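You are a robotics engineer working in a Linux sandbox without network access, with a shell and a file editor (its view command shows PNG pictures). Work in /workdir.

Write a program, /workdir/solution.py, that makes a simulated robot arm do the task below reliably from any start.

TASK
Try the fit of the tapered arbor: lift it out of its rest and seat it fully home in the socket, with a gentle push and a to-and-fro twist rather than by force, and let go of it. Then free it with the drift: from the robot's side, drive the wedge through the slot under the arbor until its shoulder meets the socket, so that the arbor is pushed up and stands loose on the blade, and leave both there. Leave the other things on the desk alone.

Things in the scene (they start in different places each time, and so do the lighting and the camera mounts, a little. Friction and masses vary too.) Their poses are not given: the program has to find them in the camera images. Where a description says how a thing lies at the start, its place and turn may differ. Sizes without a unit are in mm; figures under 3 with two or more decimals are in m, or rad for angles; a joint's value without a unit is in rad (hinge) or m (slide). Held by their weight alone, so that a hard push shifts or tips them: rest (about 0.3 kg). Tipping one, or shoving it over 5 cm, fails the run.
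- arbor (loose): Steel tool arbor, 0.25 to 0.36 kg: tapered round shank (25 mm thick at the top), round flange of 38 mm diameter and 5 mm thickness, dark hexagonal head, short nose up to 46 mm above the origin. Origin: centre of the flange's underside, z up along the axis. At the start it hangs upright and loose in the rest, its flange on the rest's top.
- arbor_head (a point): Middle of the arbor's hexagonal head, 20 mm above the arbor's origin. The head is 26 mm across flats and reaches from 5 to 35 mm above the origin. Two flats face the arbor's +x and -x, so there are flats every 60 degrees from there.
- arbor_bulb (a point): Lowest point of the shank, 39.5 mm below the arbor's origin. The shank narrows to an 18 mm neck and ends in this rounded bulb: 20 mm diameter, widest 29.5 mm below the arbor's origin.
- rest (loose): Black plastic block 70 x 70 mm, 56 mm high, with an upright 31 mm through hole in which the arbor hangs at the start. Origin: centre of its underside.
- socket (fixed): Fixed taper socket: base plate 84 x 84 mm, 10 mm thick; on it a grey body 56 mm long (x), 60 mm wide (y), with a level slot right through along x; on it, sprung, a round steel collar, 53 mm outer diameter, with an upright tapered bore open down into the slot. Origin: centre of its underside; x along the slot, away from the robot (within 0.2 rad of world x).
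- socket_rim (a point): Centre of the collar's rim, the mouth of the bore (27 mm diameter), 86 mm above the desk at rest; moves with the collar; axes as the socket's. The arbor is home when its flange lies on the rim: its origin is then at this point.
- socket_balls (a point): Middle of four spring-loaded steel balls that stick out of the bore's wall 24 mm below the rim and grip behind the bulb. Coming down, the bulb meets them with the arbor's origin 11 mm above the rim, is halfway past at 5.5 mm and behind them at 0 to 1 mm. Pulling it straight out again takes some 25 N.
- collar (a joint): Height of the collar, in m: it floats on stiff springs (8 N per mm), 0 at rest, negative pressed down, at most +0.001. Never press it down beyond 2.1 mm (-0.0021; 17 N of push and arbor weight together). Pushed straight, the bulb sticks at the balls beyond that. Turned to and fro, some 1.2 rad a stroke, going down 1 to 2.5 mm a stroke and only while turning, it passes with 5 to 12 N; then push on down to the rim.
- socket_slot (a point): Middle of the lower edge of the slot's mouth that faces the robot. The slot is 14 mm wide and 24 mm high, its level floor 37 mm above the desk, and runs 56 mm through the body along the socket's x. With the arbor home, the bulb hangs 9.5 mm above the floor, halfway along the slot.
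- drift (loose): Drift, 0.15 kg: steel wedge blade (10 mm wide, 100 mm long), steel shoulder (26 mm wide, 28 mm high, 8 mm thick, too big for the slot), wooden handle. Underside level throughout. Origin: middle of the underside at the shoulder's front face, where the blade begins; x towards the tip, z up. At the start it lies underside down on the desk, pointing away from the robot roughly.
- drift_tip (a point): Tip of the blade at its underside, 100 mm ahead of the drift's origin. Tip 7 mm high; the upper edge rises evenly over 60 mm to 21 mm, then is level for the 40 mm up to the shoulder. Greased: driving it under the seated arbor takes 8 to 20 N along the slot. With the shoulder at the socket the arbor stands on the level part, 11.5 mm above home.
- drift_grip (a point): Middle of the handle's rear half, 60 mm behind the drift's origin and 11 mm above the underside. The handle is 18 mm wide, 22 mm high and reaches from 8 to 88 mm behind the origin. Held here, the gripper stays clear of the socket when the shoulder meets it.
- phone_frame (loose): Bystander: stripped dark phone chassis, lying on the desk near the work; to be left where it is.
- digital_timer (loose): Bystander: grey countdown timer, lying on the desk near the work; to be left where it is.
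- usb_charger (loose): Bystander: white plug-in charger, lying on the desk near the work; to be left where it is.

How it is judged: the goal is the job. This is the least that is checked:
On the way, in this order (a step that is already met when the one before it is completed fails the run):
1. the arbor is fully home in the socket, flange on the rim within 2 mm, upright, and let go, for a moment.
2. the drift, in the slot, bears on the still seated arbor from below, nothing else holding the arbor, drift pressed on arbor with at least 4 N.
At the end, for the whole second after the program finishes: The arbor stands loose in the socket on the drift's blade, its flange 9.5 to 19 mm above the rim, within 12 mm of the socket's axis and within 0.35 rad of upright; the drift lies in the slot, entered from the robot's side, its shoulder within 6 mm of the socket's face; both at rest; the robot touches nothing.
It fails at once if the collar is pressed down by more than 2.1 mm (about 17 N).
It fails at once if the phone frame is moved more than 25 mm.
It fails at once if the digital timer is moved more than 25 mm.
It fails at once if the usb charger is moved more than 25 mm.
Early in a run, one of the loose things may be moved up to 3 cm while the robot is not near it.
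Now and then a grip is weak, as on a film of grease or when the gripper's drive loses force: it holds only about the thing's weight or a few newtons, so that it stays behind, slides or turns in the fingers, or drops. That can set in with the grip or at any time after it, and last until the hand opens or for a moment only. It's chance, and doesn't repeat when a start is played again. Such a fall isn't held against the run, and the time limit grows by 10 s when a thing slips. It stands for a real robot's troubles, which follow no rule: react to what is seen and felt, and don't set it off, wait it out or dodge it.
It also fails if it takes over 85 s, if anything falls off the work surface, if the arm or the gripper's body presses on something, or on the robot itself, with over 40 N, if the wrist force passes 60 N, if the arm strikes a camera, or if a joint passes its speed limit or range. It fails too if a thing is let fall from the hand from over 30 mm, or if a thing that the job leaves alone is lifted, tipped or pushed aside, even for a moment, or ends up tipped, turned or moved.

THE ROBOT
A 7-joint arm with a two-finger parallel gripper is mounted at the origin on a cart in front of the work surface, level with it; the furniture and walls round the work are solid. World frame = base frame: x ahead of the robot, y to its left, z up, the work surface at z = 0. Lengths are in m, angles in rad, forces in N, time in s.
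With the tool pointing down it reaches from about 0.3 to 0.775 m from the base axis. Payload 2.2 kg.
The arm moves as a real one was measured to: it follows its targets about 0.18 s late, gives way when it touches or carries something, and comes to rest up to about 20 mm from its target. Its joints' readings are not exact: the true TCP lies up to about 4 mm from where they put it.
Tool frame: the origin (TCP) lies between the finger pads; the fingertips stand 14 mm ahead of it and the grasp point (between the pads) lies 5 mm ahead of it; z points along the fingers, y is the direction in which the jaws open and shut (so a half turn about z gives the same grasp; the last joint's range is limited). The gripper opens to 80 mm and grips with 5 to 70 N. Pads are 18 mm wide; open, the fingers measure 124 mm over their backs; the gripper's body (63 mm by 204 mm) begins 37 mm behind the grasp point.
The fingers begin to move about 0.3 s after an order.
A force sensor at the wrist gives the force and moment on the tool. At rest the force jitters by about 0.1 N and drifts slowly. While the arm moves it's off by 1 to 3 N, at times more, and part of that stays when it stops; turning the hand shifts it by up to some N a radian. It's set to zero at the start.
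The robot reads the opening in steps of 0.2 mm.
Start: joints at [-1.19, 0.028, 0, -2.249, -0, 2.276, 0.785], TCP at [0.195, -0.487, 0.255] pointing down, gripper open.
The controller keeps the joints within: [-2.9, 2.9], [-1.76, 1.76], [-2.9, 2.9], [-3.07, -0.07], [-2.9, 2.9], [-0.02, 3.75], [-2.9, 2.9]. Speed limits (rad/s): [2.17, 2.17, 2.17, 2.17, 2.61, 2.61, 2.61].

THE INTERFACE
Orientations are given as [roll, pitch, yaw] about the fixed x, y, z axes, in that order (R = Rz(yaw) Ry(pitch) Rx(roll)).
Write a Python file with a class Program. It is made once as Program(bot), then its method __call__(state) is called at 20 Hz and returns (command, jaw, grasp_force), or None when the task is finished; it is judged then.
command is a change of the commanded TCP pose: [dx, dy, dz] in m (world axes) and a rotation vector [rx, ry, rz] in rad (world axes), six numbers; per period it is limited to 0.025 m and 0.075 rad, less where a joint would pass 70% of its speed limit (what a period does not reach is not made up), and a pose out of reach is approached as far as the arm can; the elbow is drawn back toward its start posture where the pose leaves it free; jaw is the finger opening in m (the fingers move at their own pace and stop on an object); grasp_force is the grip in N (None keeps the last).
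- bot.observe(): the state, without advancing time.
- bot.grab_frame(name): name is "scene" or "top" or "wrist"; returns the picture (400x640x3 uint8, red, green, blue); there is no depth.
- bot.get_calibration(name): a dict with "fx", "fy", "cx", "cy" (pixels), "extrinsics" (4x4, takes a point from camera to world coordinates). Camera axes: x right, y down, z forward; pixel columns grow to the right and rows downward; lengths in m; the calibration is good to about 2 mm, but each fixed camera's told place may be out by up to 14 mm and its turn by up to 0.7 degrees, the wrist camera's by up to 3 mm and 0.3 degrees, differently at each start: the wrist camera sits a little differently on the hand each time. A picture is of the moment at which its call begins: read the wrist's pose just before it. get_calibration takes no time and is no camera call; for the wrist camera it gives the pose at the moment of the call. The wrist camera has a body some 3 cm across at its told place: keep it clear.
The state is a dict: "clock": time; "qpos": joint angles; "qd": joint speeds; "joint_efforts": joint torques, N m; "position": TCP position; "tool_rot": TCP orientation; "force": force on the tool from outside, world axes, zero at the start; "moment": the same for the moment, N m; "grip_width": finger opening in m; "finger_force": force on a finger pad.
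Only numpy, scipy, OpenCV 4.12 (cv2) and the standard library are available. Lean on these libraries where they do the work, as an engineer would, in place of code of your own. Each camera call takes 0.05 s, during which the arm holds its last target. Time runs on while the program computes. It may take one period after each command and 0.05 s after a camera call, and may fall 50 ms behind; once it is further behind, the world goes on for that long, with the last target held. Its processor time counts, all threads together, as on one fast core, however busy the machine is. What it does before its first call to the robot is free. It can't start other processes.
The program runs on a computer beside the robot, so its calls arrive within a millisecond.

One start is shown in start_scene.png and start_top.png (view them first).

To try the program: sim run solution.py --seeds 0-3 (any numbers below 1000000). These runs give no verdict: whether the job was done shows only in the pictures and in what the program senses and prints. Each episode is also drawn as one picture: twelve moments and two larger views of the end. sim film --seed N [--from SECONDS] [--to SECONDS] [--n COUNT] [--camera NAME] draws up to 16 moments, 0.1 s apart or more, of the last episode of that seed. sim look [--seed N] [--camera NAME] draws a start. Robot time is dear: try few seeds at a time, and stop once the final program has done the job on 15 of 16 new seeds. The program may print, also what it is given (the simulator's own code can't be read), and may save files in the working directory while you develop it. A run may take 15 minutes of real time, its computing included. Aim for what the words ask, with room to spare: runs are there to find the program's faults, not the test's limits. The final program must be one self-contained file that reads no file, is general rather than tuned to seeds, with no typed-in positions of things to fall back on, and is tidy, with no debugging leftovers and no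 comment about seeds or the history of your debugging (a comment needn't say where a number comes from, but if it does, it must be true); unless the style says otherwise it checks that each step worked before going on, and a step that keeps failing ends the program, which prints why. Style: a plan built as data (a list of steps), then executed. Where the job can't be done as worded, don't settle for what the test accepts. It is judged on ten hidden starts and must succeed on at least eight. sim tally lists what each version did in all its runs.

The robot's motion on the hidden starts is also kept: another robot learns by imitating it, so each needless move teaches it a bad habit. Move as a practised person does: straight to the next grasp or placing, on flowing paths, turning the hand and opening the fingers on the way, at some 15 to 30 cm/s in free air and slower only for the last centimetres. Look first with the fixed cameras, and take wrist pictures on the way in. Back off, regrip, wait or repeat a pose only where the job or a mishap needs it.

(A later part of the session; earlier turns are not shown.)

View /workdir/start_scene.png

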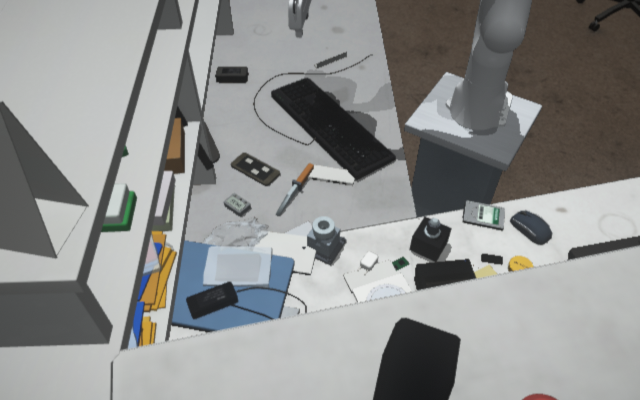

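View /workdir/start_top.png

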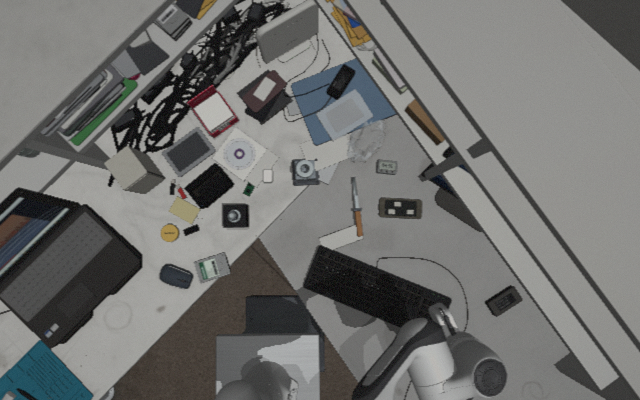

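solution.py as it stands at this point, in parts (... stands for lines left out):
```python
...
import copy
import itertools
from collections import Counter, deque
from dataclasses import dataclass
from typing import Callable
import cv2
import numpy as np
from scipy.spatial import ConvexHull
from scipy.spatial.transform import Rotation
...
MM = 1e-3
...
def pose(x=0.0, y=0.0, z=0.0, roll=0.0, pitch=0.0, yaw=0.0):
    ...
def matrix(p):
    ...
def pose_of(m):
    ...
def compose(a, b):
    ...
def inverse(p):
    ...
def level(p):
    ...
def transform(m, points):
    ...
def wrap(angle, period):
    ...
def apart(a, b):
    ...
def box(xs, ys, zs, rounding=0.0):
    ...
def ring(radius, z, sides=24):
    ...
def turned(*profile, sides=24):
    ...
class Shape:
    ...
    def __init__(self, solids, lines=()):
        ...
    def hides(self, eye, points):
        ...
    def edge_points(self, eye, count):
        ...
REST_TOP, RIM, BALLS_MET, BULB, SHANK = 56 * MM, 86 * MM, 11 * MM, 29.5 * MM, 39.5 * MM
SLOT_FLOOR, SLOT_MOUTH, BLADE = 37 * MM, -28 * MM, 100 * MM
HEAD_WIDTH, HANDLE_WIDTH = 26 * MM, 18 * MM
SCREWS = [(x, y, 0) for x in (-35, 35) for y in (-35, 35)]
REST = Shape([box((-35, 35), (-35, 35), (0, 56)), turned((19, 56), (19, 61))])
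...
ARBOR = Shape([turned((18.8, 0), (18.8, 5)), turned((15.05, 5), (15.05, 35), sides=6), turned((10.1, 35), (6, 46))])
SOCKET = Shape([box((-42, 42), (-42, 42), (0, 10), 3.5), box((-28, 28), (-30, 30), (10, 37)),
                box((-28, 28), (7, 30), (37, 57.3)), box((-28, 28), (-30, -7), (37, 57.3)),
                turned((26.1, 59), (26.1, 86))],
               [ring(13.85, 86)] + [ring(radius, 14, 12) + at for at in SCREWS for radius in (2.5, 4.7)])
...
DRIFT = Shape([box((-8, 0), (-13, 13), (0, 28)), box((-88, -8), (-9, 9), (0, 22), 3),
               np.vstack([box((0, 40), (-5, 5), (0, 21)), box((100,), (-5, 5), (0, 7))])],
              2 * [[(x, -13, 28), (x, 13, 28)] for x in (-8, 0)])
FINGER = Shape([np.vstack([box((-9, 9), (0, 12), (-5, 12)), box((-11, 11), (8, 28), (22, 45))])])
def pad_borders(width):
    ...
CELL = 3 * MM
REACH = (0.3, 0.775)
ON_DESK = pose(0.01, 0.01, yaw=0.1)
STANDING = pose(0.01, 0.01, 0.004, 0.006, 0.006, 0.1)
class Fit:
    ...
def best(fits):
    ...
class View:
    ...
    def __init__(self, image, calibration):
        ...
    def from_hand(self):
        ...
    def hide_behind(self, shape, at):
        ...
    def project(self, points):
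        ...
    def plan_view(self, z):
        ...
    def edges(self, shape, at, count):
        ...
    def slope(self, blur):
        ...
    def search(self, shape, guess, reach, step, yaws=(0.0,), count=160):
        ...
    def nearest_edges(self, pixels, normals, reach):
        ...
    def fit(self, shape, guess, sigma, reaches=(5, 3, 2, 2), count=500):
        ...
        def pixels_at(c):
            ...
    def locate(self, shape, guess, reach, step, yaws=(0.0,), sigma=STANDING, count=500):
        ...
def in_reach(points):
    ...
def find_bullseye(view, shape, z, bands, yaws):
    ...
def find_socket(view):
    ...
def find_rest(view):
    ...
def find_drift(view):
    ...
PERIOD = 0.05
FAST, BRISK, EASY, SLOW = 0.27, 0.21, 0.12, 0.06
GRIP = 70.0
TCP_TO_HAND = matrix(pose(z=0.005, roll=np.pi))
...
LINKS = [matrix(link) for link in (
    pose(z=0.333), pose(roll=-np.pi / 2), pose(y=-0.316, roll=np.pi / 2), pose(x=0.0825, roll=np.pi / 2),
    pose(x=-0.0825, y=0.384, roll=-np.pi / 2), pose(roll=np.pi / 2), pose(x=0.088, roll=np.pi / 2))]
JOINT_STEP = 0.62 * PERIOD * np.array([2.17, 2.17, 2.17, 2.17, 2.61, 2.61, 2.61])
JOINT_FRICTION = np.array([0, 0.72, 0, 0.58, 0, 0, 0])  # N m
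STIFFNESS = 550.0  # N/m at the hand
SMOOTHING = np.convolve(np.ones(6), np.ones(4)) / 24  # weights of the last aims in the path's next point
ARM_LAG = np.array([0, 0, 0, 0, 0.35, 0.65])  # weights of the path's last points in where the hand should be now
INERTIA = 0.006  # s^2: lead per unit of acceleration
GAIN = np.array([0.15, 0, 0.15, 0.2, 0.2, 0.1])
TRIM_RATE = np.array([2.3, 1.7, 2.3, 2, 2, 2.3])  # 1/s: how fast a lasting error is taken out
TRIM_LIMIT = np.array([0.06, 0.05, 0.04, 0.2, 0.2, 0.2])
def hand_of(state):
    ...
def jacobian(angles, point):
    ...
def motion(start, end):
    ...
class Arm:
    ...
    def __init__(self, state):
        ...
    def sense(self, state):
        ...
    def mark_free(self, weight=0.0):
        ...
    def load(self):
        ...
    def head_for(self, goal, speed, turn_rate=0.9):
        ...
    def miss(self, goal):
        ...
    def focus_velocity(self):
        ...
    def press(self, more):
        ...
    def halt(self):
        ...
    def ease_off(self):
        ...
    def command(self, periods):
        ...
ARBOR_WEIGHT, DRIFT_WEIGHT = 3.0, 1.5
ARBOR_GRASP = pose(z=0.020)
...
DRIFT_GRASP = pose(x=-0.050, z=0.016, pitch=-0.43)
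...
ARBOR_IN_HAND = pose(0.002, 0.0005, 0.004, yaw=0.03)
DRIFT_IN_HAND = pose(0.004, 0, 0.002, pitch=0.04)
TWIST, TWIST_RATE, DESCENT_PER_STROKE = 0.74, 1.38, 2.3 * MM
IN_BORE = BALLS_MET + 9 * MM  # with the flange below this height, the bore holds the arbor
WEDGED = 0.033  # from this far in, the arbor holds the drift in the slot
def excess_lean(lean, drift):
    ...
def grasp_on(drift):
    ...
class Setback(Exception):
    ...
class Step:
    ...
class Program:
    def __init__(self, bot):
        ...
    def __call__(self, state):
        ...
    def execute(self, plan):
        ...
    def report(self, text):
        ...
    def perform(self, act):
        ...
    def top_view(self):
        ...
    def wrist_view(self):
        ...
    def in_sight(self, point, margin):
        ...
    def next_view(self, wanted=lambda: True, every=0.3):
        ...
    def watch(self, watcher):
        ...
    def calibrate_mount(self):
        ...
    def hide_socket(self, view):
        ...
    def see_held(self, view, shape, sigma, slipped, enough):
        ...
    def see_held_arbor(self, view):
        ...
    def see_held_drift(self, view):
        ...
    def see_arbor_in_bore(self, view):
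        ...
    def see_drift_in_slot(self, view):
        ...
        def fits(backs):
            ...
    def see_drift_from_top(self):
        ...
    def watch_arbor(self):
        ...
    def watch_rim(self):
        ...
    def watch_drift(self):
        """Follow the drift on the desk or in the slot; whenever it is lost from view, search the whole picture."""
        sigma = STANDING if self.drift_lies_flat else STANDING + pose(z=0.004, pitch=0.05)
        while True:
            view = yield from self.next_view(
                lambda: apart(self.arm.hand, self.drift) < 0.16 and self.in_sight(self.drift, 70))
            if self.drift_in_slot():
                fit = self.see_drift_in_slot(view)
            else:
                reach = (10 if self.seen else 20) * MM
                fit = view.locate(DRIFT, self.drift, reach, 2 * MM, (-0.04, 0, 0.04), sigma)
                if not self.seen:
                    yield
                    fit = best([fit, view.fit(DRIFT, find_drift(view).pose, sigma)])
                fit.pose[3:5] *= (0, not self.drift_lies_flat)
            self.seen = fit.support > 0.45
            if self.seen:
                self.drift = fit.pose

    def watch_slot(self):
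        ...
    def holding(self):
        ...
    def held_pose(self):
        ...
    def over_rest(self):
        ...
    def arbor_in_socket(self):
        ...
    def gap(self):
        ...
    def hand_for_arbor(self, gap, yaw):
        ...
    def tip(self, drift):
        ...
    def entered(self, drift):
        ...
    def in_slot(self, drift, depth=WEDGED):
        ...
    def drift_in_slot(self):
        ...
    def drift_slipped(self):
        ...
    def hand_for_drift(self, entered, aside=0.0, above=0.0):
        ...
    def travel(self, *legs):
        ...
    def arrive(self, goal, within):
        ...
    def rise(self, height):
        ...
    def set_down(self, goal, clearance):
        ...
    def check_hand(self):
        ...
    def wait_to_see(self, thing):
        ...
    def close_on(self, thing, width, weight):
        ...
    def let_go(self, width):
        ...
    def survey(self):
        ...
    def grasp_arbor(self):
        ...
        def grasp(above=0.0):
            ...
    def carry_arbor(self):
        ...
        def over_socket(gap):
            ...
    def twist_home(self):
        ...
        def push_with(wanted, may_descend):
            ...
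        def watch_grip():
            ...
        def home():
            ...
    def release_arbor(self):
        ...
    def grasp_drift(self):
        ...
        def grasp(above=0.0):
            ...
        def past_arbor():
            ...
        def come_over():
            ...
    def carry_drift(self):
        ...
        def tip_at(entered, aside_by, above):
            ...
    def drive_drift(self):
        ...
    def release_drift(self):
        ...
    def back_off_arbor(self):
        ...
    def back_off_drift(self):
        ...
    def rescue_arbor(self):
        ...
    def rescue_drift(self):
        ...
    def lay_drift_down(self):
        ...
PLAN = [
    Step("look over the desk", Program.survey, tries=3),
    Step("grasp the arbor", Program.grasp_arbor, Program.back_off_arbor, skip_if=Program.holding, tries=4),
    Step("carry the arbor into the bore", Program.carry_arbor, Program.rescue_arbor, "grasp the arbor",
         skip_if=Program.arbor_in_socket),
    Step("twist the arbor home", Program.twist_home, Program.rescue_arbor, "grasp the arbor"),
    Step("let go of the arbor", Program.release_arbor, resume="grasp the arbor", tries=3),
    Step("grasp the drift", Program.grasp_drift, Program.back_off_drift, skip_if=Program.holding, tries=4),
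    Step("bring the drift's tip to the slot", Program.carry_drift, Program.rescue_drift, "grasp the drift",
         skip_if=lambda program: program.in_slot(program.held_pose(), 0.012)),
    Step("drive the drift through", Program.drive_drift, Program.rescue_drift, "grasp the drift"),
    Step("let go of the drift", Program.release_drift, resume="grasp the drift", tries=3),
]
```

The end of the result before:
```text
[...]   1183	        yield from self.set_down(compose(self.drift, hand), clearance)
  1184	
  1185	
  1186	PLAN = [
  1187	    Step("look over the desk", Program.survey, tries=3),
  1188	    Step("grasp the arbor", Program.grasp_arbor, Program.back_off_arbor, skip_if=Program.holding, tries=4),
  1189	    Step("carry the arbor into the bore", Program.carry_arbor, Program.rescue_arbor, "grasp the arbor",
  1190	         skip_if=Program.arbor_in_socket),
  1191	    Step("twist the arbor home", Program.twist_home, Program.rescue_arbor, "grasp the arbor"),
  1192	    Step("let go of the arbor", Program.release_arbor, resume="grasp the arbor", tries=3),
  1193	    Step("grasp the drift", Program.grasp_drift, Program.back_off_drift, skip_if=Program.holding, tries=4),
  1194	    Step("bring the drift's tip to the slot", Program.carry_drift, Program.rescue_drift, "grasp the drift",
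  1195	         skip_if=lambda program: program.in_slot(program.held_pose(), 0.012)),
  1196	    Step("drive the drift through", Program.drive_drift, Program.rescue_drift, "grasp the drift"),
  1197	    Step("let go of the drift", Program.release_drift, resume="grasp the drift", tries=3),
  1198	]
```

```bash
cd /workdir && sed -n 284,343p solution.py; echo ......; sed -n 878,932p solution.py; echo; cat dev/t14.py; cat dev/t12.py; cat dev/t6.py
```

View /workdir/pics/part_7_200.png

```text
            rates = np.array([((pixels_at(change + 0.01 * e) - pixels) * normals).sum(1) / 0.01 for e in unit]).T
            goal, scale = shift + rates @ change, reach / 4
            for _ in range(8):
                weighted = rates.T * clear / (scale ** 2 + (goal - rates @ change) ** 2) / 9
                change = np.linalg.solve(weighted @ rates + unit, weighted @ goal)
        on_edge = np.abs(goal - rates @ change) < 0.8
        return Fit(guess + basis @ change, float((clear * on_edge).mean()), len(points))

    def locate(self, shape, guess, reach, step, yaws=(0.0,), sigma=STANDING, count=500):
        """Search round the guess, then fit."""
        guess = self.search(shape, guess, reach, step, yaws, count // 3)
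        guess = self.fit(shape, guess, level(sigma), (5, 3), count).pose
        return self.fit(shape, guess, sigma, (3, 2, 2), count)


def in_reach(points):
    distance = np.linalg.norm(points[..., :2], axis=-1)
    return (distance > REACH[0]) & (distance < REACH[1])


def find_bullseye(view, shape, z, bands, yaws):
    """Find a shape that shows concentric (inner mm, outer mm, +1 light or -1 dark) bands at height z."""
    picture, grid = view.plan_view(z)
    grey = np.log(picture.mean(2) + 25)
    radius = np.hypot(*np.mgrid[-22:23, -22:23]) * CELL / MM
    masks = [((radius >= inner) & (radius <= outer)).astype(np.float32) for inner, outer, _ in bands]
    means = [cv2.filter2D(grey, -1, mask / mask.sum()) for mask in masks]
    score = np.min([bands[k][2] * (means[k] - means[k + 1]) for k in range(len(bands) - 1)], axis=0)
    peaks = (score == cv2.dilate(score, np.ones((11, 11), np.uint8))) & in_reach(grid)
    guesses = [view.search(shape, pose(x, y), 6 * MM, CELL, yaws)
               for x, y, _ in grid[peaks][np.argsort(-score[peaks])[:5]]]
    return best(view.fit(shape, guess, ON_DESK, (2, 1.5), 240) for guess in guesses)


def find_socket(view):
    return find_bullseye(view, SOCKET, RIM, [(0, 11, -1), (16, 24, 1), (30, 38, -1)], (-0.15, 0, 0.15))


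def find_rest(view):
    return find_bullseye(view, REST, REST_TOP, [(0, 17, 1), (24, 33, -1), (54, 62, 1)], np.arange(-3, 3) * np.pi / 12)


def find_drift(view):
    """Find the drift from the handle-sized patches of wood colour."""
    picture, grid = view.plan_view(0.018)
    red, green, blue = cv2.split(picture)
    wood = (red > 1.22 * green + 4) & (green > 1.08 * blue) & (red > 1.5 * blue + 4) & in_reach(grid)
    _, labels, stats, _ = cv2.connectedComponentsWithStats(wood.astype(np.uint8))
    fits = []
    for label in np.flatnonzero(stats[1:, cv2.CC_STAT_AREA] > 60) + 1:
        cells = grid[labels == label][:, :2]
        spread, axes = np.linalg.eigh(np.cov(cells.T))
        width, length = np.sqrt(12 * np.abs(spread))
        if 0.055 < length < 0.11 and width < 0.035:
            for ahead in (axes[:, 1], -axes[:, 1]):
                guess = pose(*(cells.mean(0) + 0.048 * ahead), yaw=np.arctan2(ahead[1], ahead[0]))
                guess = view.search(DRIFT, guess, 8 * MM, 2 * MM, (-0.04, 0, 0.04))
                fits.append(view.fit(DRIFT, guess, ON_DESK, (3, 2), 300))
    return best(fits)

......
    def let_go(self, width):
        """Open the fingers and wait until they are clear of a thing of that width."""
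        arm = self.arm
        self.held, arm.focus, arm.brace = None, np.zeros(3), np.zeros(3)
        arm.jaw, end = width + 0.02, arm.clock + 1.5
        while arm.clock < end and arm.width < width + 8 * MM:
            yield

    # ---- the steps

    def survey(self):
        yield
        top = self.top_view()
        self.calibrate_mount()
        fits = {"socket": find_socket(top), "rest": find_rest(top), "drift": find_drift(top)}
        for name, fit in fits.items():
            if fit.support < 0.42:
                raise Setback(f"the top camera does not find the {name}")
        self.socket, self.rest, self.drift = (fit.pose for fit in fits.values())
        self.socket_from_top = self.socket.copy()
        # The flats are too small to make out from the top; the wrist camera takes the pair nearest this yaw.
        self.arbor = pose(*self.rest[:2], REST_TOP, yaw=-0.15)

    def grasp_arbor(self):
        arm = self.arm

        def grasp(above=0.0):
            return level(compose(self.arbor, ARBOR_GRASP)) + pose(z=above)

        arm.jaw = 0.05
        self.watch(self.watch_arbor())
        if apart(arm.aim, self.arbor) > 0.012:
            yield from self.travel((lambda: grasp(0.065), FAST))
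        yield from self.wait_to_see("arbor")
        if arm.aim[2] > grasp(0.015)[2]:
            yield from self.travel((lambda: grasp(0.015), EASY))
        yield from self.travel((grasp, SLOW))
        yield from self.arrive(grasp, (3, 3, 7))
        yield from self.close_on(self.arbor, HEAD_WIDTH, ARBOR_WEIGHT)
        if self.arbor_in_socket():
            self.see_held(self.wrist_view(), ARBOR, ARBOR_IN_HAND + pose(pitch=0.05), [], 0.3)

    def carry_arbor(self):
        arm, start = self.arm, self.arm.aim.copy()
        yaw = np.copysign(0.6, start[5])

        def over_socket(gap):
            return lambda: self.hand_for_arbor(gap, yaw)

        arm.brace = np.array([0, 0, -ARBOR_WEIGHT])
        self.watch(self.watch_rim())
        if self.over_rest():
            yield from self.travel((lambda: start + pose(z=0.015), EASY), (lambda: start + pose(z=0.075), BRISK))
        yield from self.travel((over_socket(SHANK + 0.032), BRISK))
        yield from self.wait_to_see("socket")

import sys,time; sys.path.insert(0,'/workdir/dev')
from show import *; from vis import *
def ld(f):
    fh=open(f,'rb'); L,P,F=[],[],[]
    while True:
        try: l,p,ft,m=pickle.load(fh)
        except Exception: return L,P,F,m
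        L.append(l);P+=p;F+=ft
n=bad=0
for fn in sorted(glob.glob('/workdir/old/run_*'))[2:]:
    log,pics,fits,m=ld(fn); d={}
    for f in fits:
        if f[1]=='DRIFT' and pics[f[0]][0]=='wrist' and f[0]>1 and f[2][0]>.2 and f[2][2]<.012:
            if f[0] not in d or f[3]>d[f[0]][3]: d[f[0]]=f
    for i,t in d.items():
        v=View(pics[i][3],pics[i][2]); v.camera=v.camera@m; hand=hand_of(pics[i][1])
        for side, yaw in ((1, 0), (-1, np.pi)): v.hide_behind(FINGER, compose(hand, pose(y=side * pics[i][1]["grip_width"] / 2, yaw=yaw)))
        f=v.fit(DRIFT,find_drift(v).pose,STANDING); n+=1
        if f.support>.45 and (apart(f.pose,t[2])>.005 or abs(f.pose[5]-t[2][5])>.1):
            bad+=1; print('hand z %3.0f'%(hand[2]*1e3),'local %.2f/%d'%(t[3],t[4]),'whole %.2f/%d'%(f.support,f.points),'off %.0f mm %.2f rad'%(apart(f.pose,t[2])*1e3,f.pose[5]-t[2][5]))
print(n,bad)
import sys,time; sys.path.insert(0,'/workdir/dev')
from show import *; from vis import *
def ld(f):
    fh=open(f,'rb'); L,P,F=[],[],[]
    while True:
        try: l,p,ft,m=pickle.load(fh)
        except Exception: return L,P,F,m
        L.append(l);P+=p;F+=ft
rng=np.random.default_rng(0)
for fn in sorted(glob.glob('/workdir/old/run_*'))[2:]:
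    log,pics,fits,m=ld(fn); d={}
    for f in fits:
        if f[1]=='DRIFT' and pics[f[0]][0]=='wrist':
            if f[2][0]<.2: break
            if f[0] not in d or f[3]>d[f[0]][3]: d[f[0]]=f
    if not d: continue
    true=list(d.values())[-1][2]; a=rng.uniform(0,6.3); g=level(true)+pose(.035*np.cos(a),.035*np.sin(a),yaw=rng.uniform(-.2,.2)); seen=False; out=[]
    for i in d:
        v=View(pics[i][3],pics[i][2]); v.camera=v.camera@m; hand=hand_of(pics[i][1])
        for side, yaw in ((1, 0), (-1, np.pi)): v.hide_behind(FINGER, compose(hand, pose(y=side * pics[i][1]["grip_width"] / 2, yaw=yaw)))
        t0=time.process_time()
        f=v.locate(DRIFT,g,.01 if seen else .02,.002,(-.04,0,.04))
        if not seen: f=best([f,v.fit(DRIFT,find_drift(v).pose,STANDING)])
        seen=f.support>.45
        if seen: g=level(f.pose)
        out.append('%.2f:%.0f'%(f.support,apart(g,true)*1e3))
    print(' '.join(out))
import sys,pickle,glob,cv2; sys.path.insert(0,'/workdir/dev'); sys.path.insert(0,'/workdir')
import numpy as np, solution as new, v8 as old
np.set_printoptions(precision=1,suppress=True)
d=pickle.load(open(sorted(glob.glob('/workdir/data/start_*'))[0],'rb'))
r=[]
for i in range(40):
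    im=cv2.imread('/workdir/data/t/%d.png'%i)[:,:,::-1]
    a=old.find_drift(old.View(im,d['top_cal'])); b=new.find_drift(new.View(im,d['top_cal']))
    r.append('%.2f/%.2f/%.1f'%(a.support,b.support,np.linalg.norm(a.pose[:2]-b.pose[:2])*1e3))
print(' '.join(r))
```

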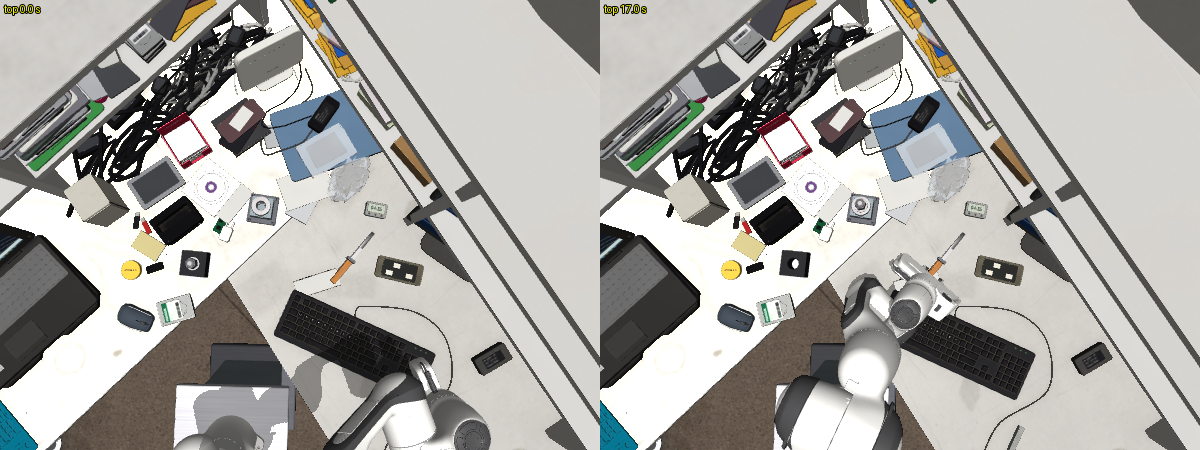

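```bash
cd /workdir && cp solution.py dev/v20.py && python3 - <<'E'
s=open('solution.py').read()
old='''            for ahead in (axes[:, 1], -axes[:, 1]):
                guess = pose(*(cells.mean(0) + 0.048 * ahead), yaw=np.arctan2(ahead[1], ahead[0]))
                guess = view.search(DRIFT, guess, 8 * MM, 2 * MM, (-0.04, 0, 0.04))
                fits.append(view.fit(DRIFT, guess, ON_DESK, (3, 2), 300))
'''
new='''            ahead = axes[:, 1] * np.copysign(1, axes[0, 1])
            guess = pose(*(cells.mean(0) + 0.048 * ahead), yaw=np.arctan2(ahead[1], ahead[0]))
            guess = view.search(DRIFT, guess, 8 * MM, 2 * MM, (-0.04, 0, 0.04))
            fits.append(view.fit(DRIFT, guess, ON_DESK, (3, 2), 300))
'''
assert old in s; s=s.replace(old,new)
s=s.replace('"""Find the drift from the handle-sized patches of wood colour."""','"""Find the drift, which points away from the robot, from the handle-sized patches of wood colour."""')
old='''                if not self.seen:
                    yield
                    fit = best([fit, view.fit(DRIFT, find_drift(view).pose, sigma)])'''
new='''                if not self.seen and fit.support < 0.65:
                    yield
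                    fit = best([fit, view.fit(DRIFT, find_drift(view).pose, sigma)])'''
assert old in s; s=s.replace(old,new)
open('solution.py','w').write(s)
E
python3 dev/t14.py; python3 dev/t6.py; sed -i 's/if not seen: f=best/if not seen and f.support<.65: f=best/' dev/t12.py; python3 dev/t12.py
python3 - <<'E'
import sys,pickle,glob,cv2; sys.path.insert(0,'/workdir')
import numpy as np, solution as new
d=pickle.load(open(sorted(glob.glob('/workdir/data/start_*'))[0],'rb'))
print([round(float(new.find_drift(new.View(cv2.imread('/workdir/data/t/%d.png'%i)[:,:,::-1],d['top_cal'])).pose[5]),2) for i in range(40)])
E
```

```bash
cd /workdir && sim tally | tail -30
```

```text
178 0
0.77/0.80/0.1 0.59/0.70/1.9 0.73/0.76/0.1 0.81/0.83/0.1 0.83/0.85/0.1 0.73/0.78/0.9 0.79/0.80/0.0 0.76/0.79/0.1 0.79/0.74/1.1 0.77/0.79/0.5 0.60/0.60/1.4 0.69/0.72/0.1 0.80/0.70/1.2 0.78/0.78/0.1 0.73/0.72/0.1 0.77/0.78/0.3 0.73/0.77/0.1 0.76/0.74/0.0 0.78/0.81/0.2 0.78/0.69/1.1 0.71/0.74/0.0 0.72/0.76/0.1 0.78/0.81/0.0 0.68/0.65/1.2 0.73/0.76/0.2 0.65/0.64/0.3 0.81/0.74/0.5 0.63/0.69/0.5 0.79/0.81/0.1 0.83/0.85/0.0 0.60/0.67/16.2 0.76/0.73/0.9 0.78/0.81/0.0 0.75/0.77/0.1 0.68/0.70/0.1 0.77/0.71/0.5 0.77/0.73/0.0 0.74/0.81/0.9 0.80/0.82/0.1 0.81/0.80/0.6
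0.85:27
0.69:31 0.23:31 0.58:5 0.65:4 0.73:3 0.75:1 0.85:0 0.75:0
0.82:23 0.81:7 0.65:5 0.66:4 0.78:2 0.88:1 0.84:0 0.80:0
0.88:32 0.26:32 0.48:7 0.78:3 0.87:1 0.80:0 0.80:0
0.83:24 0.77:7 0.80:6 0.74:4 0.82:2 0.83:1 0.84:0 0.78:0
0.84:72 0.03:72 0.71:6 0.78:6 0.77:4 0.86:1 0.85:0 0.80:0
0.88:25 0.50:14 0.80:5 0.78:4 0.77:2 0.83:1 0.81:0 0.80:0
0.66:31 0.26:31 0.77:7 0.76:4 0.80:2 0.87:1 0.86:0 0.82:0
0.85:12 0.55:5 0.73:5 0.65:4 0.77:2 0.75:1 0.73:0 0.74:0
0.88:25 0.82:7 0.80:5 0.80:4 0.81:2 0.82:1 0.71:0 0.81:0
0.88:9 0.68:7 0.74:5 0.70:4 0.70:2 0.80:1 0.78:0 0.79:0
0.69:39 0.24:39 0.60:8 0.70:7 0.68:5 0.71:2 0.82:0 0.73:0
0.84:24
0.77:17 0.54:7 0.48:4 0.67:3 0.74:1 0.71:1 0.60:0 0.70:0
0.96:23 0.48:13 0.62:6 0.66:5 0.72:2 0.75:1 0.75:0 0.75:0
0.96:29 0.33:29
0.73:24 0.38:24 0.75:5 0.74:4 0.81:3 0.83:1 0.81:1 0.76:0
0.66:23 0.79:7 0.78:8 0.80:5 0.84:2 0.84:0 0.87:0 0.87:0
0.72:12 0.25:12
0.70:17 0.25:17 0.51:15 0.48:8 0.63:3 0.71:2 0.70:1 0.67:0
0.66:32 0.77:8 0.72:7 0.71:5 0.81:3 0.87:1 0.89:0 0.80:0
0.58:39 0.31:39 0.76:10 0.63:9 0.58:5 0.69:2 0.82:0 0.77:0
0.85:18 0.14:18 0.84:5 0.76:4 0.83:2 0.79:0 0.79:0 0.79:0
0.61:19 0.73:8 0.73:7 0.74:5 0.77:3 0.82:1 0.74:0 0.72:0
[0.17, -0.06, 0.31, 0.29, 0.11, -0.31, 0.05, -0.03, 0.03, -0.18, 0.18, -0.04, 0.29, 0.28, 0.16, 0.5, 0.51, -0.14, -0.13, 0.04, 0.08, 0.29, -0.15, 0.2, -0.17, -0.17, -0.19, -0.14, 0.07, -0.49, -0.0, -0.13, 0.14, 0.28, 0.2, -0.63, -0.5, -0.49, -0.07, 0.15]
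```

```text
versions 1-8: 15 runs
version 9, dev/dbg.py: 2 runs, on seeds 6-7; peak wrist force 18 N, highest fall 0 mm, largest shift of a thing to be left alone 0 mm
version 10, dev/dbg.py: 1 runs, on seeds 10; peak wrist force 20 N, highest fall 0 mm, largest shift of a thing to be left alone 0 mm
version 11, dev/dbg.py: 1 runs, on seeds 11; peak wrist force 17 N, highest fall 0 mm, largest shift of a thing to be left alone 0 mm
version 12, dev/dbg.py: 1 runs, on seeds 12; peak wrist force 6 N, highest fall 79 mm, largest shift of a thing to be left alone 0 mm
version 13, dev/dbg.py: 1 runs, on seeds 13; peak wrist force 17 N, highest fall 0 mm, largest shift of a thing to be left alone 0 mm
version 14, dev/dbg.py: 1 runs, on seeds 14; peak wrist force 8 N, highest fall 8 mm, largest shift of a thing to be left alone 0 mm
version 15, dev/dbg.py: 1 runs, on seeds 15; peak wrist force 18 N, highest fall 0 mm, largest shift of a thing to be left alone 0 mm
version 16, dev/dbg.py: 4 runs, on seeds 20-23; peak wrist force 19 N, highest fall 0 mm, largest shift of a thing to be left alone 0 mm
version 17, dev/dbg.py: 1 runs, on seeds 8; peak wrist force 17 N, highest fall 0 mm, largest shift of a thing to be left alone 0 mm
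version 18, dev/dbg.py: 3 runs, on seeds 24-26; peak wrist force 18 N, highest fall 0 mm, largest shift of a thing to be left alone 0 mm
version 19, solution.py: 4 runs, on seeds 100-103; peak wrist force 22 N, highest fall 0 mm, largest shift of a thing to be left alone 0 mm
version 20, solution.py: 16 runs, on seeds 200-215; peak wrist force 22 N, highest fall 0 mm, largest shift of a thing to be left alone 2 mm
The program as it stands hasn't run.
```

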